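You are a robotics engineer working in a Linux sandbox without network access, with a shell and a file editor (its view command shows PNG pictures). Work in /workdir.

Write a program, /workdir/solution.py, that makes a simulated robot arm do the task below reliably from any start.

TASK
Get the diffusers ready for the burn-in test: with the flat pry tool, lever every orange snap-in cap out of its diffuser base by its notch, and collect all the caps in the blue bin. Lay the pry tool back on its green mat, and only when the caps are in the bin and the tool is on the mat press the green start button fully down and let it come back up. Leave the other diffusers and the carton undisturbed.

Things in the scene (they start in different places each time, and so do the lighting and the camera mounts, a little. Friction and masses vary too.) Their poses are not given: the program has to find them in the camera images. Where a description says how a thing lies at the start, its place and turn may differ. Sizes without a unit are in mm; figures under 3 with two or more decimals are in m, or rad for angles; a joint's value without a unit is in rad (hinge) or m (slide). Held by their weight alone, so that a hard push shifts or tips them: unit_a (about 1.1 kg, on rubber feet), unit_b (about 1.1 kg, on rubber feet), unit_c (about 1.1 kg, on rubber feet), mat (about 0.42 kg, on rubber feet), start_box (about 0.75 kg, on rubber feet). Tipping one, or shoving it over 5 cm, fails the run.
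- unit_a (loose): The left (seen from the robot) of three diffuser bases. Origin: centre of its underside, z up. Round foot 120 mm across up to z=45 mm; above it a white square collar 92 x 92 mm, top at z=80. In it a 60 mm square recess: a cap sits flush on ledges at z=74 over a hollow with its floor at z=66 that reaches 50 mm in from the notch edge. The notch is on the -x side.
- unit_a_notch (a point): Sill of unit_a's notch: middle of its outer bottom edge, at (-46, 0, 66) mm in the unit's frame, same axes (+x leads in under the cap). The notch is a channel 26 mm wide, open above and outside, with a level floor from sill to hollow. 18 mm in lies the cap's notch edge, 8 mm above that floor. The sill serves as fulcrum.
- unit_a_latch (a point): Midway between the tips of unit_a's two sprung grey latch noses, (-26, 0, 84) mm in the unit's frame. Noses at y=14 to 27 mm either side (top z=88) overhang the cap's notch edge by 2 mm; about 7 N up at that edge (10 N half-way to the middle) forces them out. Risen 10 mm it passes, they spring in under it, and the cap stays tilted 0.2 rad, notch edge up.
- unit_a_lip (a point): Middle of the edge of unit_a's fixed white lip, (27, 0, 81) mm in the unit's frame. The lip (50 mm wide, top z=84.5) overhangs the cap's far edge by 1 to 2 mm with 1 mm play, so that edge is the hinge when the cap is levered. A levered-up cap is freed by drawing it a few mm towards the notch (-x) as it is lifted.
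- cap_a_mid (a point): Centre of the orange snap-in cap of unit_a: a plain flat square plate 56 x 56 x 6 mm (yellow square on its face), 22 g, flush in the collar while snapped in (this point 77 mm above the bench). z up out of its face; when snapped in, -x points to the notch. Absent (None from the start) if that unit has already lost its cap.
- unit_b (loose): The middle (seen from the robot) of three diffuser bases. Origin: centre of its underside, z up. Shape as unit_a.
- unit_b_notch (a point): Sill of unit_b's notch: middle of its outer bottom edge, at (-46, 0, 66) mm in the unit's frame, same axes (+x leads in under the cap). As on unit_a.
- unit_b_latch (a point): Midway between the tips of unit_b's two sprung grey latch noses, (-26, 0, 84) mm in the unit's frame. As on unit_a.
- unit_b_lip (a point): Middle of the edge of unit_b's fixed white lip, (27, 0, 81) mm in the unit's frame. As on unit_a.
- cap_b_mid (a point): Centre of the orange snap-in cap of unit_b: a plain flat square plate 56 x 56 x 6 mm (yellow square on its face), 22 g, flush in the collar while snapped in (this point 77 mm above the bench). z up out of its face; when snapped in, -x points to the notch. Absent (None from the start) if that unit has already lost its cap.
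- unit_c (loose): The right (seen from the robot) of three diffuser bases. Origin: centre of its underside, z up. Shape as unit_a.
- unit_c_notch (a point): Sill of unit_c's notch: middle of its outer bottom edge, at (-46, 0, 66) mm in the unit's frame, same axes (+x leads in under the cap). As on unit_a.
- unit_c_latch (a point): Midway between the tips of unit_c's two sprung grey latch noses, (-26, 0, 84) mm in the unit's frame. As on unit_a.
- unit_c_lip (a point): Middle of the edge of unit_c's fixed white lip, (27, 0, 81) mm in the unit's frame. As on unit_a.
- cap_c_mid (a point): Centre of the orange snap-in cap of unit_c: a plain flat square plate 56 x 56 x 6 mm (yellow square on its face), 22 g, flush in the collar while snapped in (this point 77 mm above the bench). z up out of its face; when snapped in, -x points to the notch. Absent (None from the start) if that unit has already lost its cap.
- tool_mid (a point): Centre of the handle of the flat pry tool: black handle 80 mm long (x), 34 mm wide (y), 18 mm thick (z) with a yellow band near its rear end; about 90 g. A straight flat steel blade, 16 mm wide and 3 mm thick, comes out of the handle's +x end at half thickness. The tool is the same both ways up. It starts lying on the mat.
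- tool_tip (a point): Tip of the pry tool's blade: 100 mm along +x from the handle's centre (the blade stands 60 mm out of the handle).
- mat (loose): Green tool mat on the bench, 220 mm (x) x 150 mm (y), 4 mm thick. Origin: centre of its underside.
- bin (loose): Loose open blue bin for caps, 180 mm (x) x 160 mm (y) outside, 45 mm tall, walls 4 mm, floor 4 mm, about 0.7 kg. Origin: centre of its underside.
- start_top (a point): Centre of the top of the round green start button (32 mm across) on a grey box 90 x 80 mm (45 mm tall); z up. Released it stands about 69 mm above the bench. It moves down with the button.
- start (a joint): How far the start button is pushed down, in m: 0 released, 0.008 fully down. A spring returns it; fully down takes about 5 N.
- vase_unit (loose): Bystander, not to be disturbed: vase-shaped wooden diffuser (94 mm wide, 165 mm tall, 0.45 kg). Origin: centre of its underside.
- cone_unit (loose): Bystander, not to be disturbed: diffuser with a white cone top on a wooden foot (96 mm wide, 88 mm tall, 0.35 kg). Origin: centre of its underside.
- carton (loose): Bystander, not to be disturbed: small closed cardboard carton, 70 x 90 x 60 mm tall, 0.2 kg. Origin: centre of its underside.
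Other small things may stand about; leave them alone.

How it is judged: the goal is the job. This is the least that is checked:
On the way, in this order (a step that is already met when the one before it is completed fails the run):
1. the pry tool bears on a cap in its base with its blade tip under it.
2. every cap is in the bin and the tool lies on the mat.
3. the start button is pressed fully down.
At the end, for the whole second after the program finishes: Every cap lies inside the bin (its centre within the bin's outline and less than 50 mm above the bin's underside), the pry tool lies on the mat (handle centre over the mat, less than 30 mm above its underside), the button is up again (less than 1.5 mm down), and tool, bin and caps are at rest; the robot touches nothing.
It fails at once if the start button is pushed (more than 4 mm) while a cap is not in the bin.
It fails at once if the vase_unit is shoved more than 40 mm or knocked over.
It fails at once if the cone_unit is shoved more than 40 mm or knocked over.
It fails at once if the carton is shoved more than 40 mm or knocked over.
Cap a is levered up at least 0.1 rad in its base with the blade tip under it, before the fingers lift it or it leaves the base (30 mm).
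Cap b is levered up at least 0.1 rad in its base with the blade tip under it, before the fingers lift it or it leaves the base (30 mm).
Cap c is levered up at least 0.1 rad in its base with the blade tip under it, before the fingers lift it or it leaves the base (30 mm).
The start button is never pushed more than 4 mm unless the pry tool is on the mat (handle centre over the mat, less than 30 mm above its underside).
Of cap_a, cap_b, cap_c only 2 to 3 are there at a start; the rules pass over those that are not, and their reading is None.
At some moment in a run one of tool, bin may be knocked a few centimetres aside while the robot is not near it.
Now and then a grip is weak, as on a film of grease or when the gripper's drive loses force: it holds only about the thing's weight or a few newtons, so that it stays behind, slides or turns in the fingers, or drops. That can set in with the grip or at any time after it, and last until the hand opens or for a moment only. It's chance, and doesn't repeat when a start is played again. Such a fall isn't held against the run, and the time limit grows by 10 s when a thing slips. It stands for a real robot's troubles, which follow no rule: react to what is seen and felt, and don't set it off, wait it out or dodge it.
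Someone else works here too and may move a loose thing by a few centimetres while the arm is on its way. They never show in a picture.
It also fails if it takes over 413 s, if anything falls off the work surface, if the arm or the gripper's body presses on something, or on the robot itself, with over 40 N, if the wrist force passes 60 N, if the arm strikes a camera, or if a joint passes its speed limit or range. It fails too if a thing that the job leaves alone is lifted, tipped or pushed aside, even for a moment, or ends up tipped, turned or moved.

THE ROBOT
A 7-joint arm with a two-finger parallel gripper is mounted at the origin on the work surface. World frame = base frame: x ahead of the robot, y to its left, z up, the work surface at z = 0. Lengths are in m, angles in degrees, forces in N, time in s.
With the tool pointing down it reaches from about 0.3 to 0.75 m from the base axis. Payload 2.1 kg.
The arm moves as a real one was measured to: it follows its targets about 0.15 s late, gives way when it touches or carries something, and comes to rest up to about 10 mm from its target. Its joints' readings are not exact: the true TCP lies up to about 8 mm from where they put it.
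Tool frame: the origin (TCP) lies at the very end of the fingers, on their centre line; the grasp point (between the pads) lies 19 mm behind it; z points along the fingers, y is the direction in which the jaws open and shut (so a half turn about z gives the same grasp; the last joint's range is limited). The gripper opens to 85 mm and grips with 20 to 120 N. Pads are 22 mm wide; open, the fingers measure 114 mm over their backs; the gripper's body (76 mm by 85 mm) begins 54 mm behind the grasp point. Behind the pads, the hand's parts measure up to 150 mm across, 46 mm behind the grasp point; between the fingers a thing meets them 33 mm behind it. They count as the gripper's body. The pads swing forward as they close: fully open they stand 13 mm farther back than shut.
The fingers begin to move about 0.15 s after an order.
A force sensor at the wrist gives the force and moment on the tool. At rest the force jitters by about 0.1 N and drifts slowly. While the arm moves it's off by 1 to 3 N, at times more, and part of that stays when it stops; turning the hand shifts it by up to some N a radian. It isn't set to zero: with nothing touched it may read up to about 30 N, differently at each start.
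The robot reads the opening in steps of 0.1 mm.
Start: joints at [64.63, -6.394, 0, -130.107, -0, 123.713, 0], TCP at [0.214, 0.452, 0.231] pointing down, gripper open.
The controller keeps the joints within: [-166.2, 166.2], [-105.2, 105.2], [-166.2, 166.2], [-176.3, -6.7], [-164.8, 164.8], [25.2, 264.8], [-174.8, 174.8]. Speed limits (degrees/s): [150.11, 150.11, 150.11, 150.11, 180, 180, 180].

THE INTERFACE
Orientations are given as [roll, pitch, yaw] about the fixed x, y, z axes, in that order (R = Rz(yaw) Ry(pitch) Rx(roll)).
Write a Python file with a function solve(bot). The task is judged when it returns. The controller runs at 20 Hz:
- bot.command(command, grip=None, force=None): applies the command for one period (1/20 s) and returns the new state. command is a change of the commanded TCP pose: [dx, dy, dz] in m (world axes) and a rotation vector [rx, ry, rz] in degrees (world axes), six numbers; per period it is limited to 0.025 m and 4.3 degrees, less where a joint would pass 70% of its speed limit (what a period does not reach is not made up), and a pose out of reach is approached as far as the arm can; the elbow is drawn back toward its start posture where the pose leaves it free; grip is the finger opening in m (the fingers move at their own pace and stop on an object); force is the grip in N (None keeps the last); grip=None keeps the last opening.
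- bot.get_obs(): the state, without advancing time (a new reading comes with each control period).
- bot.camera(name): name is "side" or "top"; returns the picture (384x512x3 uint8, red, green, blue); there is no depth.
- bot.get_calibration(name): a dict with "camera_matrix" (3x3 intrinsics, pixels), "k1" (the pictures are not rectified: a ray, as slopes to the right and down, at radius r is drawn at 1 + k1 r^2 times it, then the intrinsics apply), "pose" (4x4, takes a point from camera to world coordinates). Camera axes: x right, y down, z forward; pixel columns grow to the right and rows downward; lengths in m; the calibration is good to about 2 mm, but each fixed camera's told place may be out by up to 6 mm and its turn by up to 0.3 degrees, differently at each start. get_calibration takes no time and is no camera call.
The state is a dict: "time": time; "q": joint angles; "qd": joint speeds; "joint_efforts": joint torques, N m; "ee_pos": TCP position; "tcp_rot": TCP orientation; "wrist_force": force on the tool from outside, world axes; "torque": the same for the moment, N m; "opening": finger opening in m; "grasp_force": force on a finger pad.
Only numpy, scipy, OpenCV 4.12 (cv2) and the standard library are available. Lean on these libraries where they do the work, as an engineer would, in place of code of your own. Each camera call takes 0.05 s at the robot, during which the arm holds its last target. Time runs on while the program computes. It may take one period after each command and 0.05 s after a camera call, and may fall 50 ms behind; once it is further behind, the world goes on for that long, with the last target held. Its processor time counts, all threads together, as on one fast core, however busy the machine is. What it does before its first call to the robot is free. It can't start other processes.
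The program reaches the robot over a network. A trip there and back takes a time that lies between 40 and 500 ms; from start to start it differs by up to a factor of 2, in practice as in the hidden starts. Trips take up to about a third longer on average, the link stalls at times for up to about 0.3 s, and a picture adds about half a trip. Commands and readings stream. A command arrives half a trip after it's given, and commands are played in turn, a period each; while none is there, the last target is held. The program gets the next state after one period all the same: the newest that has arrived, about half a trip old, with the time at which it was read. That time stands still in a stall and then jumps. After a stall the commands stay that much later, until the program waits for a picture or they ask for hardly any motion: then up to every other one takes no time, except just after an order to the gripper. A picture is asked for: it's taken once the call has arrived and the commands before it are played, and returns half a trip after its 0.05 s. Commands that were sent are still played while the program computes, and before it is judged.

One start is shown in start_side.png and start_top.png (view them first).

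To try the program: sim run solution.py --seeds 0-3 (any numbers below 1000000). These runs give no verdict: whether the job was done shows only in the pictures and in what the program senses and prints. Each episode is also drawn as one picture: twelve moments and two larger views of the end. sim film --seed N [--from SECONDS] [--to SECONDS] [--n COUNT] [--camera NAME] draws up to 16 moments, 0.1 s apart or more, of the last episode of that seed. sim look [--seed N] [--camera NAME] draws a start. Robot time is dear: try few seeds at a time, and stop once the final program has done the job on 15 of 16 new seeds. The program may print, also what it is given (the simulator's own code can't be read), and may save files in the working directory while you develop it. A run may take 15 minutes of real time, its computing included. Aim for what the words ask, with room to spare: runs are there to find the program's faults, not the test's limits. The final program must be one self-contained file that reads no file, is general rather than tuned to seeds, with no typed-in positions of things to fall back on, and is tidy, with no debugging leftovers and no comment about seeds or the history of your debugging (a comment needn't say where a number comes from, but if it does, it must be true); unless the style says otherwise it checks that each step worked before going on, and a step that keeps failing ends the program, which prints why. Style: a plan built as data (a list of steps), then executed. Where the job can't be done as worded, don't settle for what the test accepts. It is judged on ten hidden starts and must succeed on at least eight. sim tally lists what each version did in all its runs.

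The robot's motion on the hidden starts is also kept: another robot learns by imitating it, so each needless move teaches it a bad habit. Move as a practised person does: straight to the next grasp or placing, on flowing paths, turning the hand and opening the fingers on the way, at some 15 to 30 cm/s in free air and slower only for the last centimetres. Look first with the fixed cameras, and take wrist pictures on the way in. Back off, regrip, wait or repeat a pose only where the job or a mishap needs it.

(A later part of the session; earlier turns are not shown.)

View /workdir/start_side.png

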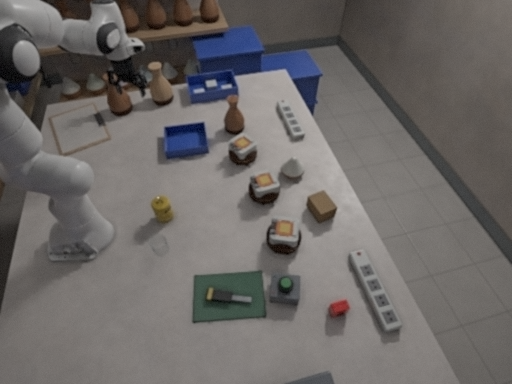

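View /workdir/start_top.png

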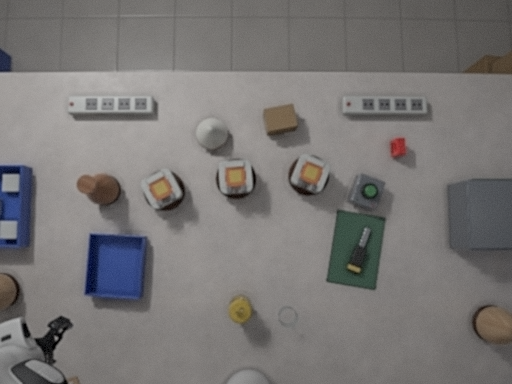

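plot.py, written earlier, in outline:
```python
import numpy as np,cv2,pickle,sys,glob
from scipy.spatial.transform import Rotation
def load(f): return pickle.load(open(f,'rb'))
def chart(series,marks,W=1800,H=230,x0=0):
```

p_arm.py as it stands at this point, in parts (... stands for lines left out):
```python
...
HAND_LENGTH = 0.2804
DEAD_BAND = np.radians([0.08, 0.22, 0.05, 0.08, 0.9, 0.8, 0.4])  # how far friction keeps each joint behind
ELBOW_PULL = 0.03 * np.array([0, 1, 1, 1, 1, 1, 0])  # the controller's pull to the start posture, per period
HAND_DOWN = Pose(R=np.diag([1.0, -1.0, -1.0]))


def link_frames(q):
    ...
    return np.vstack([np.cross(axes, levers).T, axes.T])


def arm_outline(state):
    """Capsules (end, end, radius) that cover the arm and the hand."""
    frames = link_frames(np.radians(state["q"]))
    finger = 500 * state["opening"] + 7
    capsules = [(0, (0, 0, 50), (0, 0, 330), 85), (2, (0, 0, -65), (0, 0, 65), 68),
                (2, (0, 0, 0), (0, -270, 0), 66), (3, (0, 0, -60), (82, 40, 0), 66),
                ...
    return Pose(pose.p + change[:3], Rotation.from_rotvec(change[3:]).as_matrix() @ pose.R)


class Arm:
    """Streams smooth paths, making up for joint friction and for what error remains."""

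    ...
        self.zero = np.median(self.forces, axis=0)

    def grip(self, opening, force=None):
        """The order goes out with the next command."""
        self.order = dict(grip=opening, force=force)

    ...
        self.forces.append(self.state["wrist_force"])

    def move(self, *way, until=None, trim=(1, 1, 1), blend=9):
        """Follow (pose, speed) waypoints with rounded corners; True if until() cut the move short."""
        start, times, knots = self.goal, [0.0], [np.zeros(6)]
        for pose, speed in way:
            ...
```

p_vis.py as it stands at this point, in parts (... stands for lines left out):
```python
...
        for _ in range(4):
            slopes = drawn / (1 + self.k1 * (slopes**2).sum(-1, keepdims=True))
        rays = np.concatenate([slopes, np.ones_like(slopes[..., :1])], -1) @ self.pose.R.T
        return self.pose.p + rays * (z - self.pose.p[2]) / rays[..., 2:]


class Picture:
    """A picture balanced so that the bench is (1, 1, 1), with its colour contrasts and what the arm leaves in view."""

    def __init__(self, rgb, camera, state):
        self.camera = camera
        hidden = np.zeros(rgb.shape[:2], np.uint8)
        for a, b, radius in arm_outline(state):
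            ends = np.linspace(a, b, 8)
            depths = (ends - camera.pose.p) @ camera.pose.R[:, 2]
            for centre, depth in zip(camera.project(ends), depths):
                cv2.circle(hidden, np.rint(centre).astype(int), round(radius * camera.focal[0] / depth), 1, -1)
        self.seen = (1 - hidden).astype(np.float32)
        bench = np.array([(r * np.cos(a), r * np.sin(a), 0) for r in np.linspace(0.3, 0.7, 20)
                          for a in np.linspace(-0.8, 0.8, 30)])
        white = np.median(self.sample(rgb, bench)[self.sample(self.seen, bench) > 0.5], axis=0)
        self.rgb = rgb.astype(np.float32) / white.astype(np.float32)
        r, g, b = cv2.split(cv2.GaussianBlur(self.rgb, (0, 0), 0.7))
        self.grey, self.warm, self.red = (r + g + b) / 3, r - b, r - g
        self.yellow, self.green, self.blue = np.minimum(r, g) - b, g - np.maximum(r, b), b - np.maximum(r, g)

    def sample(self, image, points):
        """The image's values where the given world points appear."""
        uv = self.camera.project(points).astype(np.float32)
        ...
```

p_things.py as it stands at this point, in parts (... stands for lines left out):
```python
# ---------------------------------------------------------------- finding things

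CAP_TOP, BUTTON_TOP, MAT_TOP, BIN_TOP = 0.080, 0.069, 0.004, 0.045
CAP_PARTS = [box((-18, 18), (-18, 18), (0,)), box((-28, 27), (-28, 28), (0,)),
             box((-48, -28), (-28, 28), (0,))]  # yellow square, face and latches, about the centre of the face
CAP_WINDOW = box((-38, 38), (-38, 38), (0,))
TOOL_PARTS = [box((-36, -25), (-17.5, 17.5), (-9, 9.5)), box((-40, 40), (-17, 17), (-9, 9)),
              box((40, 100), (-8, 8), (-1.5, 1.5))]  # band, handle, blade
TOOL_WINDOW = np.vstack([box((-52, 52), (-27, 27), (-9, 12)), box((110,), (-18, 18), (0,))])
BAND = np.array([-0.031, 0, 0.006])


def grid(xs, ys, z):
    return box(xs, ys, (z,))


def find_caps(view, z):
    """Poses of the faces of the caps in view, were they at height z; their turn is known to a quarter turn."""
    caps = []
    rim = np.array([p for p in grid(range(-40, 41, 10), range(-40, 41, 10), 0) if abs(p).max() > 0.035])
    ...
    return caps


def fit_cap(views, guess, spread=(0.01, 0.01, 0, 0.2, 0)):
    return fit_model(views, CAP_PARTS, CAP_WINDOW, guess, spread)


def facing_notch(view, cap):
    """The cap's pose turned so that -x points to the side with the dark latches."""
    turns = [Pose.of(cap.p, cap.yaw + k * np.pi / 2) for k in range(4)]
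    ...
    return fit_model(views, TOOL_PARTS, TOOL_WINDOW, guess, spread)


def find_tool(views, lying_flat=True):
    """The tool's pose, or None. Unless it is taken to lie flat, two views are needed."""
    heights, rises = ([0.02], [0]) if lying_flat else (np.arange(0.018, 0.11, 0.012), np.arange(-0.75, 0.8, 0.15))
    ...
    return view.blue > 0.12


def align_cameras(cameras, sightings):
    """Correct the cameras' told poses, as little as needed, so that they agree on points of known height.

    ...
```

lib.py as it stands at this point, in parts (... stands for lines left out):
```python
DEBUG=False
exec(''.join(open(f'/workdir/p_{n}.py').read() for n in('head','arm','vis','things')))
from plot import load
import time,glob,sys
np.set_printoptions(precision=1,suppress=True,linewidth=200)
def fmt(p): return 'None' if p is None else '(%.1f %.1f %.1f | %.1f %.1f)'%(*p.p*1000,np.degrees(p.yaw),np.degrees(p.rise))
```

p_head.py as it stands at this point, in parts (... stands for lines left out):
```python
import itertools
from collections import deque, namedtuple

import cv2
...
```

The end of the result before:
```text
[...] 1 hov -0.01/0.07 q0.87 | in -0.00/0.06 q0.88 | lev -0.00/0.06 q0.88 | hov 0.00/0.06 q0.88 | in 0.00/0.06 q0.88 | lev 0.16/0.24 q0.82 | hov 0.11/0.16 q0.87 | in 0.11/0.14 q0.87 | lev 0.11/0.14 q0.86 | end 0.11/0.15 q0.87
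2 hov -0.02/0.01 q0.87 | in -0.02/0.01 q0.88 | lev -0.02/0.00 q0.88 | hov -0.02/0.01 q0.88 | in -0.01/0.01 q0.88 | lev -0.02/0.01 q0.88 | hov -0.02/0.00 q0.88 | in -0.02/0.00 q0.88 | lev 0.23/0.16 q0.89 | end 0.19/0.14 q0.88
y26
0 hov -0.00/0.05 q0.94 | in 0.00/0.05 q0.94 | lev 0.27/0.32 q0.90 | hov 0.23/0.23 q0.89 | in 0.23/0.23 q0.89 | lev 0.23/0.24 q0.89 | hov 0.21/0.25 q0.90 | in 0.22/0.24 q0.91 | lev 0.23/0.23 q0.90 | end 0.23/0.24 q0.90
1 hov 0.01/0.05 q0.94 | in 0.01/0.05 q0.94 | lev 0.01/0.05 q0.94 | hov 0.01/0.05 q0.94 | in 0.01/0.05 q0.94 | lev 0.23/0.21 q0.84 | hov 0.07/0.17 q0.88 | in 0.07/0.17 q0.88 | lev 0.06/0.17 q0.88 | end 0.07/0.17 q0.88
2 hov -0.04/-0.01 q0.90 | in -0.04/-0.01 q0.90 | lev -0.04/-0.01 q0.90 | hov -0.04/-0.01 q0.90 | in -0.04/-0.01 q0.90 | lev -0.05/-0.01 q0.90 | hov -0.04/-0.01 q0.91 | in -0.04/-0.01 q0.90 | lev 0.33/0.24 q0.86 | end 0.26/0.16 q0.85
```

```bash
cd /workdir; cat > p_arm2.py <<'E'
class Arm:
    """Streams smooth paths in the cameras' frame, making up for joint friction and for what error remains."""

    def __init__(self, bot):
        self.bot = bot
        self.state = bot.get_obs()
        self.start_q = np.radians(self.state["q"])
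        self.offset = np.zeros(3)  # the arm's reading of a place, less the cameras'
        self.goal = self.sent = self.pose
        self.goals = deque([self.goal] * 40, maxlen=40)
        self.forces = deque([self.state["wrist_force"]] * 14, maxlen=14)
        self.lag = 8  # periods from a command to the reading that shows its effect
        self.stale = 0  # periods without a new reading
        self.drive = np.zeros(7)  # the way each joint was last driven, -1 to 1
        self.trim = np.zeros(3)
        self.point = np.zeros(3)  # the point in the hand's frame that the trim holds on course
        self.order = {}

    @property
    def pose(self):
        turn = Rotation.from_euler("xyz", self.state["tcp_rot"], degrees=True)
        return Pose(self.state["ee_pos"] - self.offset, turn.as_matrix())

    @property
    def opening(self):
        return self.state["opening"]

    @property
    def creep(self):
        """The speed at which the arm's target runs on 5 mm before a touch is acted on."""
        return 0.005 / (self.lag * DT)

    def set_offset(self, offset):
        change, self.offset = self.offset - offset, np.array(offset)
        self.goal = self.goal.shifted(change)
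        self.goals.extend([goal.shifted(change) for goal in self.goals])

    def grip(self, opening, force=None):
        """The order goes out with the next command."""
        self.order = dict(grip=opening, force=force)

    def resting_force(self):
        return np.median(list(self.forces)[:8], axis=0)

    def feels(self, direction, newtons):
        """Whether a new force pushes the hand along direction; the faster the arm moves, the more it takes."""
        recent = [goal.p for goal in self.goals][-self.lag - 10:-self.lag + 3]
        speed = np.linalg.norm(np.diff(recent, axis=0), axis=1).max() / DT
        return (self.forces[-1] - self.resting_force()) @ direction > newtons + 25 * speed

    def picture(self, name):
        rgb = self.bot.camera(name)
        self.state = self.bot.get_obs()
        self.goals.extend([self.goal] * self.lag)
        return rgb

    def step(self, goal, trim):
        q = np.radians(self.state["q"])
        J = jacobian(q)
        pull = ELBOW_PULL * (self.start_q - q)
        dq = pull + np.linalg.pinv(J) @ (twist(self.goal, goal) - J @ pull)
        self.drive = np.clip(self.drive + np.clip(dq / (0.3 * DEAD_BAND), -0.6, 0.6), -1, 1)

        due = np.array([g(self.point) for g in list(self.goals)[-self.lag - 3:-self.lag + 2]])
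        errors = due - self.pose(self.point)
        if np.linalg.norm(due[-1] - due[0]) > 0.07 * 4 * DT:
            self.trim *= 0.9
        elif not self.stale:
            error = errors[np.argmin(np.linalg.norm(errors, axis=1))]
            self.trim = np.clip(self.trim + 0.65 / self.lag * error * trim, -0.01, 0.01)

        change = twist(self.sent, twisted(goal, J @ (DEAD_BAND * self.drive)).shifted(self.offset + self.trim))
        change[:3] *= min(1, 0.024 / (np.linalg.norm(change[:3]) + 1e-12))
        change[3:] *= min(1, np.radians(4.2) / (np.linalg.norm(change[3:]) + 1e-12))
        state = self.bot.command(np.r_[change[:3], np.degrees(change[3:])], **self.order)
        self.stale = self.stale + 1 if state["time"] == self.state["time"] else 0
        self.state, self.sent, self.goal, self.order = state, twisted(self.sent, change), goal, {}
        self.goals.append(goal)
        self.forces.append(state["wrist_force"])

    def move(self, way, until=None, trim=ALL_AXES, blend=9):
        """Follow (pose, speed) waypoints with rounded corners; True if until() cut the move short."""
        start, times, knots = self.goal, [0.0], [np.zeros(6)]
        for pose, speed in way:
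            knot = twist(start, pose)
            shift, turn = np.linalg.norm((knot - knots[-1]).reshape(2, 3), axis=1)
            times.append(times[-1] + max(shift / speed, turn / min(1.0, 8 * speed), 1e-3))
            knots.append(knot)
        ticks = np.arange(2 - blend, times[-1] / DT + blend) * DT
        window = np.hanning(blend + 2)[1:-1]
        path = [np.convolve(np.interp(ticks, times, k), window / window.sum(), "valid") for k in np.transpose(knots)]
        for change in np.transpose(path):
            goal = twisted(start, change)
            if until and np.linalg.norm(goal.p - self.goal.p) < 0.03 * DT:
                self.hold(8, lambda: self.stale < 2, trim)  # don't feel onward while the link stalls
            self.step(goal, trim)
            if until and until():
                return True
        return False

    def hold(self, periods, until=None, trim=ALL_AXES):
        """Keep the goal for at most so many periods; True if until() ended the wait."""
        for _ in range(periods):
            if until and until():
                return True
            self.step(self.goal, trim)
        return bool(until and until())

E
python3 - <<'E'
s=open('p_arm.py').read()
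s=s[:s.index('class Arm:')]+open('p_arm2.py').read()
s=s.replace("HAND_DOWN = Pose(R=np.diag([1.0, -1.0, -1.0]))","""HAND_DOWN = Pose(R=np.diag([1.0, -1.0, -1.0]))
ALL_AXES, LEVEL_AXES, NO_AXES = np.array([[1, 1, 1], [1, 1, 0], [0, 0, 0]])""")
s=s.replace('''def arm_outline(state):
    """Capsules (end, end, radius) that cover the arm and the hand."""
    frames = link_frames(np.radians(state["q"]))
    finger = 500 * state["opening"] + 7''','''def fingertips(opening):
    """Corners of the fingers' ends in the hand's frame: they swing back as the hand opens."""
    back = 0.93 * (57 - np.sqrt(57**2 - (500 * opening - 5)**2))
    return box((-11, 11), (-500 * opening, 500 * opening), (-back,))


def arm_outline(arm):
    """Capsules (end, end, radius) that cover the arm and the hand."""
    frames = [frame.shifted(-arm.offset) for frame in link_frames(np.radians(arm.state["q"]))]
    finger = 500 * arm.opening + 7''').replace("222), 19)","222), 23)").replace("270), 12)","268), 16)")
open('p_arm.py','w').write(s)
s=open('p_vis.py').read()
a=s.index('        self.camera = camera\n');b=s.index('        bench = ')
s=s[:a]+'        self.camera, self.seen = camera, seen\n'+s[b:]
s=s.replace("def __init__(self, rgb, camera, state):","def __init__(self, rgb, camera, seen):")
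s=s.replace('''rays[..., 2:]

''','''rays[..., 2:]

    def past(self, arm):
        """An image that is 1 where the camera sees past the arm and 0 where it does not."""
        seen = np.ones((384, 512), np.float32)
        for a, b, radius in arm_outline(arm):
            ends = np.linspace(a, b, 8)
            for centre, depth in zip(self.project(ends), (ends - self.pose.p) @ self.pose.R[:, 2]):
                cv2.circle(seen, np.rint(centre).astype(int), round(radius * self.focal[0] / depth), 0, -1)
        return seen

    def sample(self, image, points):
        """The image's values where the given world points appear."""
        uv = self.project(points).astype(np.float32)
        values = cv2.remap(image, uv.reshape(-1, uv.shape[-2], 2), None, cv2.INTER_LINEAR)
        return values.reshape(points.shape[:-1] + image.shape[2:])

''',1)
a=s.rindex('    def sample(self');b=s.index('    def blobs')
s=s[:a]+s[b:]
s=s.replace("self.camera, self.seen = camera, seen","self.camera, self.sample, self.seen = camera, camera.sample, seen")
open('p_vis.py','w').write(s)

s=open('p_things.py').read()
a=s.index('CAP_TOP, BUTTON');b=s.index('def grid')
s=s[:a]+'''CAP_TOP, BUTTON_TOP, MAT_TOP, BIN_TOP = 0.080, 0.069, 0.004, 0.045
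MAT_SIZE, BIN_SIZE = (0.22, 0.15), (0.18, 0.16)

# A cap's frame lies at the centre of its face, the tool's at the centre of its handle.
CAP_BODY = box((-28, 28), (-28, 28), (-6, 0))
CAP_FACE = [box((-18, 18), (-18, 18), (0,)), box((-28, 27), (-28, 28), (0,))]  # yellow square, orange border
LATCHES = box((-48, -28), (-28, 28), (0,))
CAP_WINDOW, CAP_INSIDE = box((-38, 38), (-38, 38), (0,)), box((-26, 26), (-28, 28), (0,))
TOOL_PARTS = [box((-36, -25), (-17.5, 17.5), (-9, 9.5)), box((-40, 40), (-17, 17), (-9, 9)),
              box((40, 100), (-8, 8), (-1.5, 1.5))]  # band, handle, blade
TOOL_BODY = np.vstack(TOOL_PARTS[1:])
TOOL_WINDOW = np.vstack([box((-52, 52), (-27, 27), (-9, 12)), box((110,), (-18, 18), (0,))])
BAND = np.array([-0.031, 0, 0.006])


'''+s[b:]
a=s.index('def fit_cap');b=s.index('def facing_notch')
s=s[:a]+'''def fit_seated_cap(view, guess):
    """Refine the place and turn of a cap in its base."""
    return fit_model([view], CAP_FACE + [LATCHES], CAP_WINDOW, guess, (0.01, 0.01, 0, 0.2, 0))


def follow_seated_cap(view, last):
    """The pose of a cap in its base, which may have been moved since it was last seen; None if it does not show."""
    near = [cap for cap in find_caps(view, last.p[2]) if distance(cap, last) < 0.075]
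    if not near:
        return None
    cap = min(near, key=lambda c: distance(c, last))
    turn = wrap(cap.yaw - last.yaw, np.pi / 2) if distance(cap, last) > 0.006 else 0
    pose, quality = fit_seated_cap(view, Pose.of(cap.p, last.yaw + turn, last.rise))
    return pose if quality > 0.7 else None


def hinged(cap, angle):
    """The cap levered up about its far edge."""
    return cap @ Pose.of([0.028, 0, -0.006], 0, -angle) @ Pose([-0.028, 0, 0.006])


def cap_tilt(before, after, cap):
    """How far a cap has been levered up between two side views; None if they do not show it."""
    parts, spread = CAP_FACE + [CAP_BODY], (0.003, 0, 0.006, 0, 0.2)
    flat, quality_before = fit_model([before], parts, CAP_INSIDE, cap, spread)
    raised, quality_after = fit_model([after], parts, CAP_INSIDE, hinged(flat, 0.12), spread)
    if min(quality_before, quality_after) < 0.7:
        return None
    return ((raised.p[2] - flat.p[2]) / 0.028 + flat.rise - raised.rise) / 2


def fit_loose_cap(views, guess):
    """The pose of a cap that lies anywhere, flat or leaning, found from two views."""
    def warmth(pose):
        return sum(view.sample(view.warm, pose(grid((-18, 0, 18), (-18, 0, 18), 0))).sum() for view in views)

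    top = views[0].camera
    heights = np.arange(0.006, 0.1, 0.003)[:, None]
    centre = max(top.on_plane(np.tile(top.project(guess.p), (len(heights), 1)), heights),
                 key=lambda p: warmth(Pose(p, guess.R)) - p[2])
    fits = [fit_model(views, CAP_FACE + [CAP_BODY], CAP_WINDOW, Pose.of(centre, guess.yaw + turn),
                      (0.01, 0.01, 0.01, 0.2, 0.4)) for turn in (0, np.pi / 2)]
    return max(fits, key=lambda fit: fit[1])[0]


'''+s[b:]
s=s.replace('''def find_tool(''','''def find_held_tool(views, expected):
    """The pose of the tool in the fingers, where it may have slid or turned; None if it does not show."""
    changes = np.array(list(itertools.product(np.arange(-4, 5) * 0.008, np.arange(-2, 3) * 0.007, [0], [0],
                                              np.arange(-10, 5) * 0.15)))
    poses = [nudged(expected, change) for change in changes]
    scores = tool_likeness(views, np.array([p.p for p in poses]), np.array([p.R for p in poses]))
    scores -= abs(changes) @ [2, 2, 0, 0, 0.15]
    pose, quality = fit_tool(views, poses[scores.argmax()], (0.01, 0.01, 0.004, 0, 0.1))
    if DEBUG: print('held',scores.max(),changes[scores.argmax()],quality)
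    return pose if scores.max() > 0.25 and quality > 0.3 else None


def find_tool(''')
s=s.replace('''def align_cameras''','''def find_tall_things(view, caps):
    """Where the vase and other brown or yellow bystanders stand."""
    mask = (view.warm > 0.1) & (view.red > 0.03)
    room = cv2.distanceTransform(mask.astype(np.uint8), cv2.DIST_L2, 3)
    places = []
    for blob in view.blobs(room > 7, 0.04):
        widest = np.array(blob.pixels)[::-1, room[blob.pixels].argmax()]
        place = Pose(view.camera.on_plane(widest, 0.04))
        if all(distance(place, cap) > 0.06 for cap in caps):
            places.append(place.p[:2])
    return places


def align_cameras''')
open('p_things.py','w').write(s)
E
cat > p_job.py <<'E'
# ---------------------------------------------------------------- the job

TRAVEL, NEAR = 0.27, 0.11  # speeds in free air and close to things
CLEAR, TALL = 0.102, 0.19  # heights that clear the diffuser bases, and the vase
TOOL_FORCE, CAP_FORCE = 120, 40
HAND_TILT = np.radians(10)  # the hand leans back so that the top camera sees what lies before it
BLADE_TIP = Pose([0.1, 0, -0.0015])  # the lower edge of the tip, in the tool's frame
SILL_X, SILL_Z = -0.046, 0.066
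BLADE_DEPTH, LEVER_ANGLE = 0.043, np.radians(21)
BIN_SPOTS = [(0.033, 0.004), (-0.033, 0.004), (0.0, 0.010)]  # along the bin, and the height of what lies there
SNAPPED, LEVERED, LOOSE, LOST, BINNED = "snapped", "levered", "loose", "lost", "binned"


class Mishap(Exception):
    """A step did not work; what is known of the scene has been updated."""


class Cap:
    def __init__(self, name, pose):
        self.name, self.state = name, SNAPPED
        self.pose = pose  # where it was last seen
        self.seat = pose  # where it lies when snapped in
        self.flat_view = None  # a side view of it snapped in

    @property
    def base(self):
        return Pose.of(self.seat.p * [1, 1, 0], self.seat.yaw)


def within(pose, rectangle, size, margin=0.0):
    return bool((abs(rectangle.inv()(pose.p)[:2]) < np.divide(size, 2) - margin).all())


def azimuth(pose):
    return np.arctan2(pose.p[1], pose.p[0])


def hand_at(point, yaw, tilt=0.0):
    return Pose.of(point, yaw, tilt) @ HAND_DOWN


def resting(hand, corners, z):
    """The hand's pose at the height where the lowest of these corners (in its frame) is at z."""
    return hand.shifted(UP * (z - hand(corners)[:, 2].min()))


class Job:
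    """What is known of the scene, and the steps that change it."""

    def __init__(self, bot):
        self.arm = Arm(bot)
        self.home = self.arm.goal
        self.cameras = {name: Camera(bot.get_calibration(name)) for name in ("top", "side")}
        self.caps, self.tall_things = [], []
        self.tool = self.mat = self.bin = self.button = None
        self.tool_lost = False
        self.hold = None  # the hand's pose in the frame of the tool, while it holds it
        self.regrip = False  # the tool is held badly
        self.way_out = []  # how to leave the present place; the next move begins with it
        self.offsets = []  # (place, horizontal offset between arm and cameras measured there)
        self.height_known = False
        self.failures = 0  # of the step in hand
        self.bin_warmth = 0.0  # orange area seen in the bin

    # ---- looking

    def look(self, *names):
        """Pictures from the named cameras; the top one also keeps the mat, the bin and the button up to date."""
        self.arm.hold(2, trim=NO_AXES)
        images = [self.arm.picture(name) for name in names]
        return [Picture(rgb, self.cameras[name], self.cameras[name].past(self.arm)) for name, rgb in zip(names, images)]

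    def look_at(self, points):
        """A picture from the camera that sees more of these points past the arm, for choice the top one."""
        share = {name: camera.sample(camera.past(self.arm), points).mean() for name, camera in self.cameras.items()}
        return self.look("top" if share["top"] > share["side"] - 0.1 else "side")[0]

    def survey(self):
        """Find everything, and bring the two cameras to agree."""
        top, = self.look("top")
        asked = self.arm.state["time"]
        rgb = self.arm.picture("side")
        trip = (self.arm.state["time"] - asked - DT) / 1.5
        self.arm.lag = int(np.clip(round(trip / DT + 4.5), 6, 15))
        side = Picture(rgb, self.cameras["side"], self.cameras["side"].past(self.arm))

        def seated_caps():
            fits = [fit_seated_cap(top, facing_notch(top, cap)) for cap in find_caps(top, CAP_TOP)]
            return [pose for pose, quality in fits if quality > 0.75]

        pairs = [(cap, follow_seated_cap(side, cap)) for cap in seated_caps()]
        pairs += [(find_button(top), find_button(side)), (find_tool([top]), find_tool([side]))]
        pairs = [(a.p, b.p) for a, b in pairs if a and b and distance(a, b) < 0.035]
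        if pairs:
            align_cameras(list(self.cameras.values()), pairs)

        caps = sorted(seated_caps(), key=lambda cap: -cap.p[1])
        self.tool, self.button = find_tool([top]), find_button(top)
        self.mat = find_rectangle(top, mat_pixels(top), MAT_SIZE, MAT_TOP)
        self.bin = find_rectangle(top, bin_pixels(top), BIN_SIZE, BIN_TOP)
        self.tall_things = find_tall_things(top, caps)
        missing = [name for name in ("tool", "button", "mat", "bin") if getattr(self, name) is None]
        if missing or not 2 <= len(caps) <= 3:
            raise Mishap(f"{len(caps)} caps in view; not found: {', '.join(missing) or 'nothing else'}")
        self.caps = [Cap(f"cap {k + 1}", pose) for k, pose in enumerate(caps)]
        for cap in self.caps:
            cap.flat_view = side

    def lookouts(self, place):
        """Move clear of a place, then clear of everything, and yield both cameras' pictures each time."""
        angle = azimuth(place) + 0.7
        beside = hand_at(0.38 * heading(angle) + 0.2 * UP, angle - 0.3, HAND_TILT)
        for pose in [beside] * bool(angle < azimuth(self.home)) + [self.home]:
            self.travel(pose)
            views = self.look("top", "side")
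            self.mat = fit_rectangle(views[0], mat_pixels(views[0]), self.mat, MAT_SIZE)
            self.bin = fit_rectangle(views[0], bin_pixels(views[0]), self.bin, BIN_SIZE)
            yield views, pose is self.home

    def search_tool(self):
        self.arm.grip(0.062)
        for views, last in self.lookouts(self.tool):
            tool = find_tool(views, lying_flat=False)
            if tool and (last or min(v.sample(v.seen, tool(TOOL_PARTS[1])).mean() for v in views) > 0.8):
                self.tool, self.tool_lost = tool, False
                return
        raise Mishap("the pry tool is not in view")

    def stray_caps(self, top):
        """The caps in view that are neither in the bin nor known to be in their bases."""
        seated = [top.camera.project(cap.pose.p) for cap in self.caps if cap.state in (SNAPPED, LEVERED)]
        return [cap for cap in find_caps(top, 0.04) if not within(cap, self.bin, BIN_SIZE, 0.02)
                and all(np.linalg.norm(top.camera.project(cap.p) - uv) > 14 for uv in seated)]

    def search_cap(self, cap):
        self.arm.grip(0.074)
        for views, last in self.lookouts(cap.pose):
            top, side = views
            strays = self.stray_caps(top)
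            if strays:
                cap.pose = fit_loose_cap(views, min(strays, key=lambda stray: distance(stray, cap.pose)))
                cap.state = LOOSE
                if within(cap.pose, self.bin, BIN_SIZE, 0.008) and cap.pose.p[2] < 0.04:
                    cap.state = BINNED
                elif distance(cap.pose, cap.seat) < 0.008 and cap.pose.p[2] > 0.07:
                    tilt = cap_tilt(cap.flat_view, side, cap.seat)
                    cap.state = SNAPPED if tilt is not None and tilt < 0.05 else LEVERED
                    cap.pose = cap.seat if cap.state == SNAPPED else hinged(cap.seat, 0.2)
                return
            if self.caps_seen_in_bin(top) > [0.5, 1.3, 2.1][self.binned()] \
                    or last and self.caps_seen_in_bin(top) > 0.5 and distance(cap.pose, self.bin) < 0.25:
                cap.state = BINNED
                return
        raise Mishap(f"{cap.name} is not in view")

    def caps_seen_in_bin(self, view):
        """The orange area in the bin, in caps."""
        floor = self.bin(grid(range(-84, 85, 2), range(-74, 75, 2), -35))
        return (view.sample(view.warm * view.seen, floor) > 0.05).sum() / 28**2

    def binned(self):
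        return sum(cap.state == BINNED for cap in self.caps)

    def tool_on_mat(self):
        return not self.hold and not self.tool_lost and within(self.tool, self.mat, MAT_SIZE, 0.012) \
            and self.tool.p[2] < 0.022

    # ---- moving

    def travel(self, goal, load=None, until=None, then=()):
        """Leave the present place and go over whatever stands in the way to goal, and on by the waypoints then.

        load: corners, in the hand's frame, of what the hand carries."""
        corners = fingertips(0) if load is None else np.vstack([load, fingertips(0)])
        way, self.way_out = self.way_out, []
        start = way[-1][0] if way else self.arm.goal
        if distance(start, goal) > 0.04:
            line = np.linspace(start.p, goal.p, 21)[:, :2]
            reach = np.linspace(start(corners), goal(corners), 21)[..., :2]
            height = CLEAR
            for thing in self.tall_things:
                for gaps, needed in ((np.linalg.norm(line - thing, axis=-1), 0.135),
                                     (np.linalg.norm(reach - thing, axis=-1).min(1), 0.075)):
                    if gaps.min() < min(needed, gaps[0] - 0.005, gaps[-1] - 0.005):
                        height = TALL
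            ends = [max(pose, resting(pose, corners, height), key=lambda p: p.p[2]) for pose in (start, goal)]
            middle = twisted(ends[0], twist(*ends) / 2)
            outward = max(0.37 - np.hypot(*middle.p[:2]), 0) * heading(azimuth(middle))
            way += [(ends[0], 0.2), (middle.shifted(outward), TRAVEL), (ends[1], TRAVEL)]
        return self.arm.move(way + [(goal, 0.2)] + list(then), until, blend=11)

    def arrive(self, place):
        """Take up the offset between arm and cameras that was measured nearest to this place."""
        if self.offsets:
            _, offset = min(reversed(self.offsets), key=lambda entry: distance(entry[0], place))
            self.arm.set_offset([*offset, self.arm.offset[2]])

    def touch_down(self, pose, before, beyond, lead=(), newtons=2.0):
        """Go down to pose, creeping from a little above it to a little below; True if the hand met something."""
        arm = self.arm
        way = list(lead) + [(pose.shifted(UP * (before + 0.012)), NEAR), (pose.shifted(UP * before), 0.04),
                            (pose.shifted(-UP * beyond), arm.creep)]

        def touched():
            return arm.feels(UP, newtons)
        return arm.move(way, touched, LEVEL_AXES) or arm.hold(arm.lag if beyond else arm.lag - 3, touched, LEVEL_AXES)

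    def back_up(self, height):
        self.way_out = [(self.arm.goal.shifted(UP * height), NEAR)]

    def pinch(self, width, force, rise_to=None):
        """Close the fingers on something of this width, if asked while easing to another pose; True if they hold it."""
        arm = self.arm
        for _ in range(2):
            arm.grip(0, force)
            if rise_to:
                arm.move([(rise_to, 0.06)], trim=NO_AXES, blend=3)
            arm.hold(arm.lag + 12, lambda: arm.state["grasp_force"] > 0.6 * force or arm.opening < width - 0.008,
                     NO_AXES)
            if abs(arm.opening - width) > 0.005:
                return False
            if arm.state["grasp_force"] > 0.6 * force:
                return True
            arm.grip(width + 0.012)  # the grip is weak: take it afresh
            arm.hold(arm.lag + 8, lambda: arm.opening > width + 0.008, NO_AXES)
        return False

    # ---- the pry tool

    def tool_dropped(self):
        return self.arm.opening < 0.024

    def grip_weak(self):
        return self.arm.state["grasp_force"] < 0.5 * TOOL_FORCE

    def check_tool_held(self):
        if self.tool_dropped():
            self.tool, self.hold, self.regrip = self.arm.pose @ self.hold.inv(), None, False
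            self.tool_lost = not within(self.tool, self.mat, MAT_SIZE)
            self.tool = Pose.of([*self.tool.p[:2], MAT_TOP + 0.009], self.tool.yaw)
            self.arm.point = np.zeros(3)
            raise Mishap("the pry tool slipped out of the fingers")

    def carry_tool(self, goal):
        self.travel(goal, self.hold.inv()(TOOL_BODY), self.tool_dropped)
        self.check_tool_held()

    def take_tool(self):
        arm = self.arm
        opening = 0.062 if self.failures < 2 else 0.08

        def grasp():
            tilt = np.clip(self.tool.rise + HAND_TILT, -0.3, 0.5)
            return hand_at(self.tool([0, 0, -0.006]), self.tool.yaw, tilt)

        def flat():
            return abs(self.tool.rise) < 0.08 and self.tool.p[2] < 0.019

        arm.grip(opening)
        self.travel(grasp().shifted([-0.055, 0.05, 0.085]))
        self.arrive(self.tool)
        if flat():
            seen = find_tool([self.look_at(self.tool(TOOL_BODY))])
            if seen is None:
                self.tool_lost = True
                raise Mishap("the pry tool is not where it was")
            surface = MAT_TOP if within(seen, self.mat, MAT_SIZE) else 0.0
            self.tool = Pose.of([*seen.p[:2], surface + 0.009], seen.yaw)
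            pose = resting(grasp(), fingertips(0.032), surface + 0.001)
        else:
            pose = grasp()
        lead = [(pose.shifted(UP * 0.05), 0.17)]

        if flat() and not self.height_known:
            touch = resting(pose, fingertips(opening), surface)
            touched = self.touch_down(touch, 0.007, 0.014, lead)
            error = arm.pose(fingertips(opening))[:, 2].min() - surface
            landed = touched and abs(error) < 0.011
            if landed:
                arm.set_offset(arm.offset + UP * error)
                self.height_known = True
        else:
            landed = not self.touch_down(pose, 0.002, 0, lead, newtons=4) or arm.pose.p[2] < pose.p[2] + 0.005
        if not (landed and self.pinch(0.033, TOOL_FORCE, pose)):
            arm.grip(opening)
            self.back_up(0.04)
            self.tool_lost = not flat()
            raise Mishap("the fingers did not get hold of the pry tool")

        hand = self.tool.inv() @ arm.pose
        self.hold = hand_at(hand.p * [1, 0, 1], 0, hand.rise)
        self.regrip = abs(hand.rise - HAND_TILT) > 0.12 or not flat()
        self.back_up(0.03)
        if any(distance(self.tool @ BLADE_TIP, cap.seat) < 0.04 for cap in self.caps):  # still in a notch
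            self.way_out = [(arm.goal.shifted(-0.045 * heading(self.tool.yaw) + 0.002 * UP), 0.04)]

    def see_held_tool(self, views):
        """Measure the held tool: sideways its place tells the arm's offset, otherwise how it sits in the fingers."""
        arm = self.arm
        for _ in range(2):
            expected = arm.pose @ self.hold.inv()
            seen = find_held_tool(views, expected)
            if seen is None:
                return False
            across = expected.R[:, 1] * [1, 1, 0]
            sideways = (seen.p - expected.p) @ across
            arm.set_offset(arm.offset - sideways * across)
            if abs(sideways) < 0.004:
                break
            for view in views:
                view.seen = view.camera.past(arm)
        expected = arm.pose @ self.hold.inv()
        if abs(seen.rise - expected.rise) < 0.04 and abs(seen.p[2] - expected.p[2]) < 0.005:
            seen = expected.shifted((seen.p - expected.p) * [1, 1, 0])
        hand = seen.inv() @ arm.pose
        self.hold = Pose(hand.p * [1, 0, 1], hand_at(UP, 0, np.arctan2(hand.R[2, 0], hand.R[0, 0])).R)
        self.offsets.append((seen, arm.offset[:2].copy()))
        return True

    def lever(self, cap):
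        arm = self.arm

        def tip_at(x, z, rise):
            return cap.base @ Pose.of([x, 0, z], 0, np.radians(rise)) @ BLADE_TIP.inv() @ self.hold

        def on_sill(angle, press):
            blade = Pose.of([SILL_X, 0, floor - press], 0, angle) @ Pose([BLADE_DEPTH, 0, 0])
            return cap.base @ blade @ BLADE_TIP.inv() @ self.hold

        def tip():
            return cap.base.inv()(arm.pose(arm.point))

        def grip_failed():
            return self.grip_weak() or self.tool_dropped()

        def fail(reason, way_out):
            self.way_out = way_out + [(tip_at(-0.07, 0.1, 0), NEAR)]
            self.regrip = self.grip_weak() or self.failures > 0
            self.check_tool_held()
            raise Mishap("the grip on the pry tool went weak" if self.grip_weak() else reason)

        self.carry_tool(tip_at(-0.075, 0.135, 10))
        self.arrive(cap.seat)
        side, top = self.look("side", "top")
        self.check_tool_held()
        self.mat = fit_rectangle(top, mat_pixels(top), self.mat, MAT_SIZE)
        if not self.see_held_tool([top, side]) or self.grip_weak() \
                or abs(self.hold.rise - HAND_TILT) > 0.16 or not -0.025 < self.hold.p[0] < 0.02:
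            self.regrip = True
            raise Mishap("the pry tool is not held well")
        seat = follow_seated_cap(top, cap.seat) or follow_seated_cap(side, cap.seat)
        if seat is None:
            cap.state, self.regrip = LOST, True
            raise Mishap(f"{cap.name} is not where it was")
        cap.pose = cap.seat = seat
        cap.flat_view = side
        arm.point = self.hold.inv()(BLADE_TIP.p)
        inward = cap.base.R[:, 0]

        # Lower the tip into the notch until it feels the floor.
        def met():
            return arm.feels(UP, 1.5) or arm.feels(-inward, 2.5) or grip_failed()

        touched = arm.move([(tip_at(-0.058, 0.088, -2), 0.13), (tip_at(-0.042, 0.072, -2), 0.035),
                            (tip_at(-0.037, 0.067, -2), arm.creep), (tip_at(-0.037, 0.056, -2), arm.creep)], met)
        x, _, floor = tip()
        if not touched or grip_failed() or x < SILL_X or not -0.006 < floor - SILL_Z < 0.006:
            fail("the blade did not find the floor of the notch", [(arm.goal.shifted(0.01 * (UP - inward)), 0.05)])

        # Slide it in under the cap.
        unloaded = arm.resting_force()

        def blocked():
            return (arm.forces[-1] - unloaded) @ -inward > 6 or grip_failed()

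        depth = SILL_X + BLADE_DEPTH
        draw_out = [(tip_at(-0.052, floor + 0.003, -1), 0.07)]
        if not arm.move([(tip_at(-0.035, floor, -2), 0.04), (tip_at(depth, floor, -1), 0.04)], blocked, LEVEL_AXES, 7):
            arm.hold(arm.lag, lambda: blocked() or tip()[0] > depth - 0.007, LEVEL_AXES)
        if blocked() or tip()[0] < depth - 0.012:
            fail("the blade did not slide under the cap", draw_out)

        # Press the handle down, with the sill as the fulcrum, and see that the cap has come up.
        def strained():
            return np.linalg.norm(arm.forces[-1] - unloaded) > 28 or grip_failed()

        tilt = 0.0
        for swing in ([(0, 0), (1 / 3, 0.002), (2 / 3, 0.004), (1, 0.002)], [(1.25, 0.002)]):
            if arm.move([(on_sill(share * LEVER_ANGLE, press), 0.035) for share, press in swing], strained, NO_AXES, 7):
                break
            arm.hold(2, trim=NO_AXES)
            tilt = cap_tilt(side, self.look("side")[0], cap.seat)
            if tilt is None or tilt > 0.14 or grip_failed():
                break
        angle = (arm.goal @ self.hold.inv()).rise
        way_out = [(on_sill(0.7 * angle, -0.003), 0.07), (tip_at(-0.018, floor + 0.006, 5), 0.07)] + draw_out
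        if tilt is not None and tilt <= 0.14:
            fail("the cap did not come up", way_out)
        cap.state, cap.pose = LEVERED, hinged(cap.seat, 0.2)
        self.way_out = way_out + [(tip_at(-0.066, 0.095, 2), 0.15)]

    def lay_tool(self):
        arm = self.arm
        tilt = np.clip(self.hold.rise if self.hold.R[0, 0] > 0 else np.pi / 2, -0.5, 0.8)
        corners = np.vstack([self.hold.inv()(TOOL_BODY), fingertips(0.032)])
        place = Pose.of(self.mat([-0.022, 0, 0.009]), self.mat.yaw)
        pose = resting(hand_at((place @ self.hold).p, place.yaw, tilt), corners, MAT_TOP)
        self.carry_tool(pose.shifted(UP * 0.06))
        self.arrive(place)
        arm.point = np.zeros(3)
        touched = self.touch_down(pose, 0.004, 0.006)
        self.check_tool_held()
        height = arm.pose.p[2] - pose.p[2]
        arm.grip(0.06)
        arm.move([(pose.shifted(UP * (height + 0.001)), 0.06)], trim=NO_AXES, blend=3)
        arm.hold(arm.lag, lambda: arm.opening > 0.036, NO_AXES)
        self.tool, self.hold, self.regrip = place, None, False
        self.back_up(0.04)
        if height > 0.012 and touched:
            self.tool_lost = True
            raise Mishap("the pry tool did not come down flat on the mat")

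    # ---- the caps

    def pick_levered_cap(self, cap):
        """Pinch the raised half of a cap; returns the waypoints that draw it from under the lip."""
        arm = self.arm
        self.travel(cap.base @ hand_at([-0.11, 0, 0.13], 0, HAND_TILT))
        self.arrive(cap.seat)
        top, = self.look("top")
        seen = follow_seated_cap(top, cap.pose) or follow_seated_cap(self.look("side")[0], cap.pose)
        if seen is None:
            raise Mishap(f"{cap.name} is not where it was")
        cap.pose = seen
        if distance(seen, cap.seat) > 0.006:
            cap.seat, cap.flat_view = hinged(seen, -0.2), None
        pose = resting(hand_at(seen([-0.012, 0, 0]), seen.yaw), fingertips(0.056), CAP_TOP + 0.001)
        early = self.touch_down(pose, 0.001, 0, [(pose.shifted(UP * 0.035), 0.17)], newtons=4)
        if early and arm.pose.p[2] > pose.p[2] + 0.004 or not self.pinch(0.055, CAP_FORCE):
            raise Mishap(f"the fingers did not get hold of {cap.name}")
        outward = -heading(seen.yaw)
        return [(pose.shifted(0.007 * outward + 0.003 * UP), 0.025), (pose.shifted(0.012 * outward + 0.02 * UP), 0.07)]

    def pick_loose_cap(self, cap):
        """Pinch a cap that has fallen; returns the waypoints that lift it."""
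        arm = self.arm
        leaning = abs(cap.pose.rise) > 0.25
        surface = cap.pose.p[2] - 0.008
        if cap.pose.p[2] < 0.016 and not leaning:
            surface = MAT_TOP if within(cap.pose, self.mat, MAT_SIZE) else 0.0
        yaws = [wrap(cap.pose.yaw + turn - azimuth(cap.pose), np.pi) + azimuth(cap.pose)
                for turn in ((0,) if leaning else (0, np.pi / 2))]
        things = [(c.seat.p, 0.06) for c in self.caps if distance(c.seat, cap.pose) > 0.06] + [(self.button.p, 0.06)]
        things += [(p, 0.047) for p in self.tall_things] + [(p, 0) for p in self.tool(TOOL_BODY)]
        things += [(p, 0) for p in self.bin(grid(range(-90, 91, 20), range(-80, 81, 20), 0))]

        def room(yaw):
            fingers = Pose.of(cap.pose.p, yaw)(grid((0,), (-50, 50), 0))[:, :2]
            return min(np.linalg.norm(fingers - p[:2], axis=1).min() - radius for p, radius in things)

        yaws.sort(key=room, reverse=True)
        hand = hand_at(cap.pose.p, yaws[self.failures // 2 % len(yaws)])
        pose = resting(hand, fingertips(0.056), surface)
        self.travel(pose.shifted(UP * 0.06))
        self.arrive(cap.pose)
        if surface < 0.005:
            touch = resting(hand, fingertips(0.074), surface)
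            self.touch_down(touch, 0.004, 0.008)
            error = arm.pose.p[2] - touch.p[2]
            pose = pose.shifted(UP * (error - 0.0005))
        else:
            error = (arm.pose.p[2] - pose.p[2]) * self.touch_down(pose, 0.012, 0) if False else 0
        if error > 0.006 or not self.pinch(0.055, CAP_FORCE, pose):
            raise Mishap(f"the fingers did not get hold of {cap.name}")
        return [(pose.shifted(UP * 0.03), NEAR)]

    def collect(self, cap):
        arm = self.arm

        def dropped():
            return arm.opening < 0.045

        def carry(goal):
            if self.travel(goal, body, dropped) or dropped():
                cap.pose = arm.pose @ hold.inv()
                raise Mishap(f"{cap.name} slipped out of the fingers")

        def over_spot():
            along, z = BIN_SPOTS[self.binned()]
            yaw = wrap(self.bin.yaw - azimuth(self.bin), np.pi) + azimuth(self.bin)
            level = Pose.of(self.bin([along, 0, 0]), yaw)
            hand = hand_at(UP, yaw, np.clip(hold.rise, -0.4, 0.4))
            return resting(Pose(level.p - hand.R @ hold.inv().p, hand.R), np.vstack([body, fingertips(0.056)]), z)

        arm.grip(0.074)
        pick, cap.state = self.pick_levered_cap if cap.state == LEVERED else self.pick_loose_cap, LOST
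        try:
            self.way_out = pick(cap)
        except Mishap:
            arm.grip(0.074)
            self.back_up(0.03)
            raise
        hold = Pose.of(cap.pose.p, arm.pose.yaw, cap.pose.rise * np.cos(cap.pose.yaw - arm.pose.yaw)).inv() @ arm.pose
        body = hold.inv()(CAP_BODY)

        carry(over_spot().shifted(UP * 0.095))
        self.arrive(self.bin)
        view = self.look_at(self.bin(grid(range(-90, 91, 30), range(-80, 81, 40), 0)))
        self.bin = fit_rectangle(view, bin_pixels(view), self.bin, BIN_SIZE)
        pose = over_spot()
        cap.pose = pose @ hold.inv()
        stopped = arm.move([(pose.shifted(UP * 0.06), 0.15), (pose.shifted(UP * 0.015), NEAR),
                            (pose.shifted(UP * 0.003), 0.04)], lambda: arm.feels(UP, 3))
        self.back_up(0.05)
        if dropped():
            raise Mishap(f"{cap.name} slipped out of the fingers")
        arm.grip(0.068)
        arm.hold(arm.lag + 6, lambda: arm.opening > 0.058, NO_AXES)
        if stopped and arm.pose.p[2] > pose.p[2] + 0.02:
            raise Mishap(f"{cap.name} met something above the floor of the bin")
        cap.state = BINNED

    # ---- the button

    def confirm_ready(self, views):
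        """See that no cap lies about, that the bin has caps in it, and that the tool is on the mat."""
        top = views[0]
        self.bin = fit_rectangle(top, bin_pixels(top), self.bin, BIN_SIZE)
        self.mat = fit_rectangle(top, mat_pixels(top), self.mat, MAT_SIZE)
        strays = self.stray_caps(top)
        if strays:
            self.caps[-1].state, self.caps[-1].pose = LOST, strays[0]
            raise Mishap("a cap lies outside the bin")
        view = max(views, key=lambda v: v.sample(v.seen, self.tool(TOOL_BODY)).mean())
        if view.sample(view.seen, self.tool(TOOL_BODY)).mean() > 0.9:
            seen = find_tool([view])
            self.tool, self.tool_lost = seen or self.tool, seen is None
        if not self.tool_on_mat():
            raise Mishap("the pry tool is not on the mat")

    def press_button(self):
        arm = self.arm
        yaw = azimuth(self.button)
        arm.grip(0, CAP_FORCE)
        self.travel(hand_at(self.button.p - 0.085 * heading(yaw) + 0.055 * UP, yaw, HAND_TILT))
        self.arrive(self.button)
        views = self.look("top", "side")
        self.confirm_ready(views)
        seen = [find_button(view) for view in views if view.sample(view.seen, self.button(CAP_FACE[0])).min() > 0.9]
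        seen = [button for button in seen if button and distance(button, self.button) < 0.09]
        if not seen and self.failures == 0:
            raise Mishap("the start button is not in view")
        self.button = seen[0] if seen else self.button

        pose = hand_at(self.button.p, yaw)
        touched = self.touch_down(pose, 0.005, 0.008, [(pose.shifted(UP * 0.03), 0.15)], newtons=0.8)
        first, unloaded = arm.pose.p[2], arm.resting_force()[2]

        def push():
            return arm.forces[-1][2] - unloaded

        firm = touched and arm.move([(arm.goal.shifted(-0.022 * UP), arm.creep)], lambda: push() > 9, NO_AXES, 1)
        trace = [(arm.pose.p[2], push())]

        def follow():
            trace.append((arm.pose.p[2], push()))

        arm.move([(pose.shifted(UP * 0.002), 0.03), (pose.shifted(UP * 0.06), NEAR)], follow, NO_AXES)
        arm.hold(arm.lag - 3, follow)
        bottom = min(z for z, _ in trace)
        if DEBUG: print('button',first,bottom,np.round(trace,4).tolist())
        if not firm or first - bottom < 0.005:
            raise Mishap("the start button did not go fully down")
        if max(z for z, force in trace if force > 0.8) < bottom + 0.003:
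            raise Mishap("the start button did not follow the fingers back up")


# ---------------------------------------------------------------- the plan

Step = namedtuple("Step", "name action arguments", defaults=[()])
MOST_FAILURES, TIME_LIMIT = 5, 400


def make_plan(job):
    """The steps that remain, from what is known of the scene."""
    if not job.caps:
        return [Step("survey the bench", job.survey)]
    take, lay = Step("take the pry tool", job.take_tool), Step("lay the pry tool on the mat", job.lay_tool)
    if job.regrip:
        return [lay]
    searches = [Step(f"find {cap.name}", job.search_cap, (cap,)) for cap in job.caps if cap.state == LOST]
    searches += [Step("find the pry tool", job.search_tool)] * job.tool_lost
    if searches:
        return searches

    caps = sorted(job.caps, key=lambda cap: distance(cap.seat, job.mat))
    levering = [Step(f"lever {cap.name}", job.lever, (cap,)) for cap in caps if cap.state == SNAPPED]
    steps = []
    if levering or not job.tool_on_mat():
        steps += [take] * (job.hold is None) + levering + [lay]
    steps += [Step(f"put {cap.name} in the bin", job.collect, (cap,)) for cap in caps if cap.state != BINNED]
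    return steps + [Step("press the start button", job.press_button)]


def solve(bot):
    job, failures = Job(bot), Counter()
    plan = make_plan(job)
    while job.arm.state["time"] < TIME_LIMIT:
        step = plan.pop(0)
        job.failures = failures[step.name]
        try:
            step.action(*step.arguments)
        except Mishap as mishap:
            failures[step.name] += 1
            print(f"{job.arm.state['time']:.1f} s: could not {step.name}: {mishap}")
            if failures[step.name] >= MOST_FAILURES:
                print(f"Giving up: '{step.name}' failed {MOST_FAILURES} times.")
                return
            plan = []
        else:
            if step.action == job.press_button:
                print(f"Done after {job.arm.state['time']:.1f} s.")
                return
        if not plan or job.regrip:
            plan = make_plan(job)
    print("Giving up: out of time.")
E
sed -i 's/import deque, namedtuple/import Counter, deque, namedtuple/' p_head.py
python3 - <<'E'
s=open('/workdir/p_job.py').read()
s=s.replace("            error = (arm.pose.p[2] - pose.p[2]) * self.touch_down(pose, 0.012, 0) if False else 0","            error = arm.pose.p[2] - pose.p[2] if self.touch_down(pose, 0.012, 0) else 0")
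open('/workdir/p_job.py','w').write(s)
E
cat > e_log.py <<'E'

import pickle, os, time as _t
DEBUG=True
LOG=dict(log=[],pics=[],marks=[])
np.set_printoptions(precision=4,suppress=True,linewidth=200)
def fmt(p): return 'None' if p is None else '(%.1f %.1f %.1f | %.1f %.1f)'%(*p.p*1000,np.degrees(p.yaw),np.degrees(p.rise))
def mark(m): LOG['marks'].append((len(LOG['log']),m))
def _wrap(cls,name,after=None,before=None):
    f=getattr(cls,name)
    def g(self,*a,**k):
        if before: before(self,*a,**k)
        r=f(self,*a,**k)
        if after: after(self,r,*a,**k)
        return r
    setattr(cls,name,g)
_wrap(Arm,'step',lambda s,r,goal,trim:LOG['log'].append((s.state,goal.p+s.offset,goal.R,s.trim.copy(),s.offset.copy())))
_wrap(Arm,'picture',lambda s,r,c:LOG['pics'].append((LOG['marks'][-1][1],c,r,s.state,len(LOG['log']),s.offset.copy())))
_wrap(Arm,'move',before=lambda s,*a,**k:LOG.setdefault('moves',[]).append(len(LOG['log'])))
for n in 'survey search_tool search_cap take_tool lever lay_tool collect press_button'.split():
    _wrap(Job,n,before=lambda s,*a,n=n:(mark(n),print('-- %.1f'%s.arm.state['time'],n,len(LOG['log']))))
def _surv(s,r):
    print('lag',s.arm.lag,[fmt(c.pose) for c in s.caps],'tool',fmt(s.tool),'btn',fmt(s.button),'mat',fmt(s.mat),'bin',fmt(s.bin),np.array(s.tall_things).round(2).tolist())
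    LOG['aligned']={c:(k.pose.p,k.pose.R) for c,k in s.cameras.items()}
_wrap(Job,'survey',_surv)
_wrap(Job,'take_tool',lambda s,r:print('  hold',fmt(s.hold),'off',s.arm.offset*1000))
_wrap(Job,'search_tool',lambda s,r:print('  tool',fmt(s.tool)))
_wrap(Job,'search_cap',lambda s,r,c:print('  cap',c.state,fmt(c.pose)))
_wrap(Job,'see_held_tool',lambda s,r,v:print('  hold',fmt(s.hold),'off',s.arm.offset*1000))
_ct=cap_tilt
def cap_tilt(*a):
    r=_ct(*a);print('  tilt',r);return r
_solve=solve
def solve(bot):
    try: _solve(bot)
    finally:
        LOG['cal']={c:bot.get_calibration(c) for c in('top','side')}
        f='logs/r_%d.pkl'%(int(LOG['pics'][0][2].sum())%100000);pickle.dump(LOG,open(f,'wb'));print(f)
E
cat > build.sh <<'E'
cat p_head.py p_arm.py p_vis.py p_things.py p_job.py e_log.py $1 > exp.py
E
sed -i 's/        x, _, floor = tip()/        x, _, floor = tip()\n        if DEBUG: print("  tip", tip() * 1000)/' p_job.py
cat > lib.py <<'E'
DEBUG=False
exec(''.join(open(f'/workdir/p_{n}.py').read() for n in('head','arm','vis','things','job')))
from plot import load
import time,glob,sys
np.set_printoptions(precision=3,suppress=True,linewidth=200)
def fmt(p): return 'None' if p is None else '(%.1f %.1f %.1f | %.1f %.1f)'%(*p.p*1000,np.degrees(p.yaw),np.degrees(p.rise))
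E
cat > t12.py <<'E'
exec(open('lib.py').read())
d=load(sorted(glob.glob('data/g*'))[0])
class Bot:
    def __init__(s,k): s.k=k
    def get_obs(s): return d['obs']
    def get_calibration(s,c): return d[c+'_cal']
    def command(s,*a,**k): return d['obs']
    def camera(s,c): return cv2.imread(f'looks/{c}_{s.k}.png')[...,::-1].copy()
for k in range(2,26):
    s=Job(Bot(k));t=time.time()
    try: s.survey()
    except Mishap as e: print(k,e)
    print(k,'%.2f'%(time.time()-t),[fmt(c.pose) for c in s.caps],'tool',fmt(s.tool),'btn',s.button and s.button.p[:2],'mat',fmt(s.mat),'bin',fmt(s.bin),np.array(s.tall_things).round(2).tolist())
E
python3 t12.py
```

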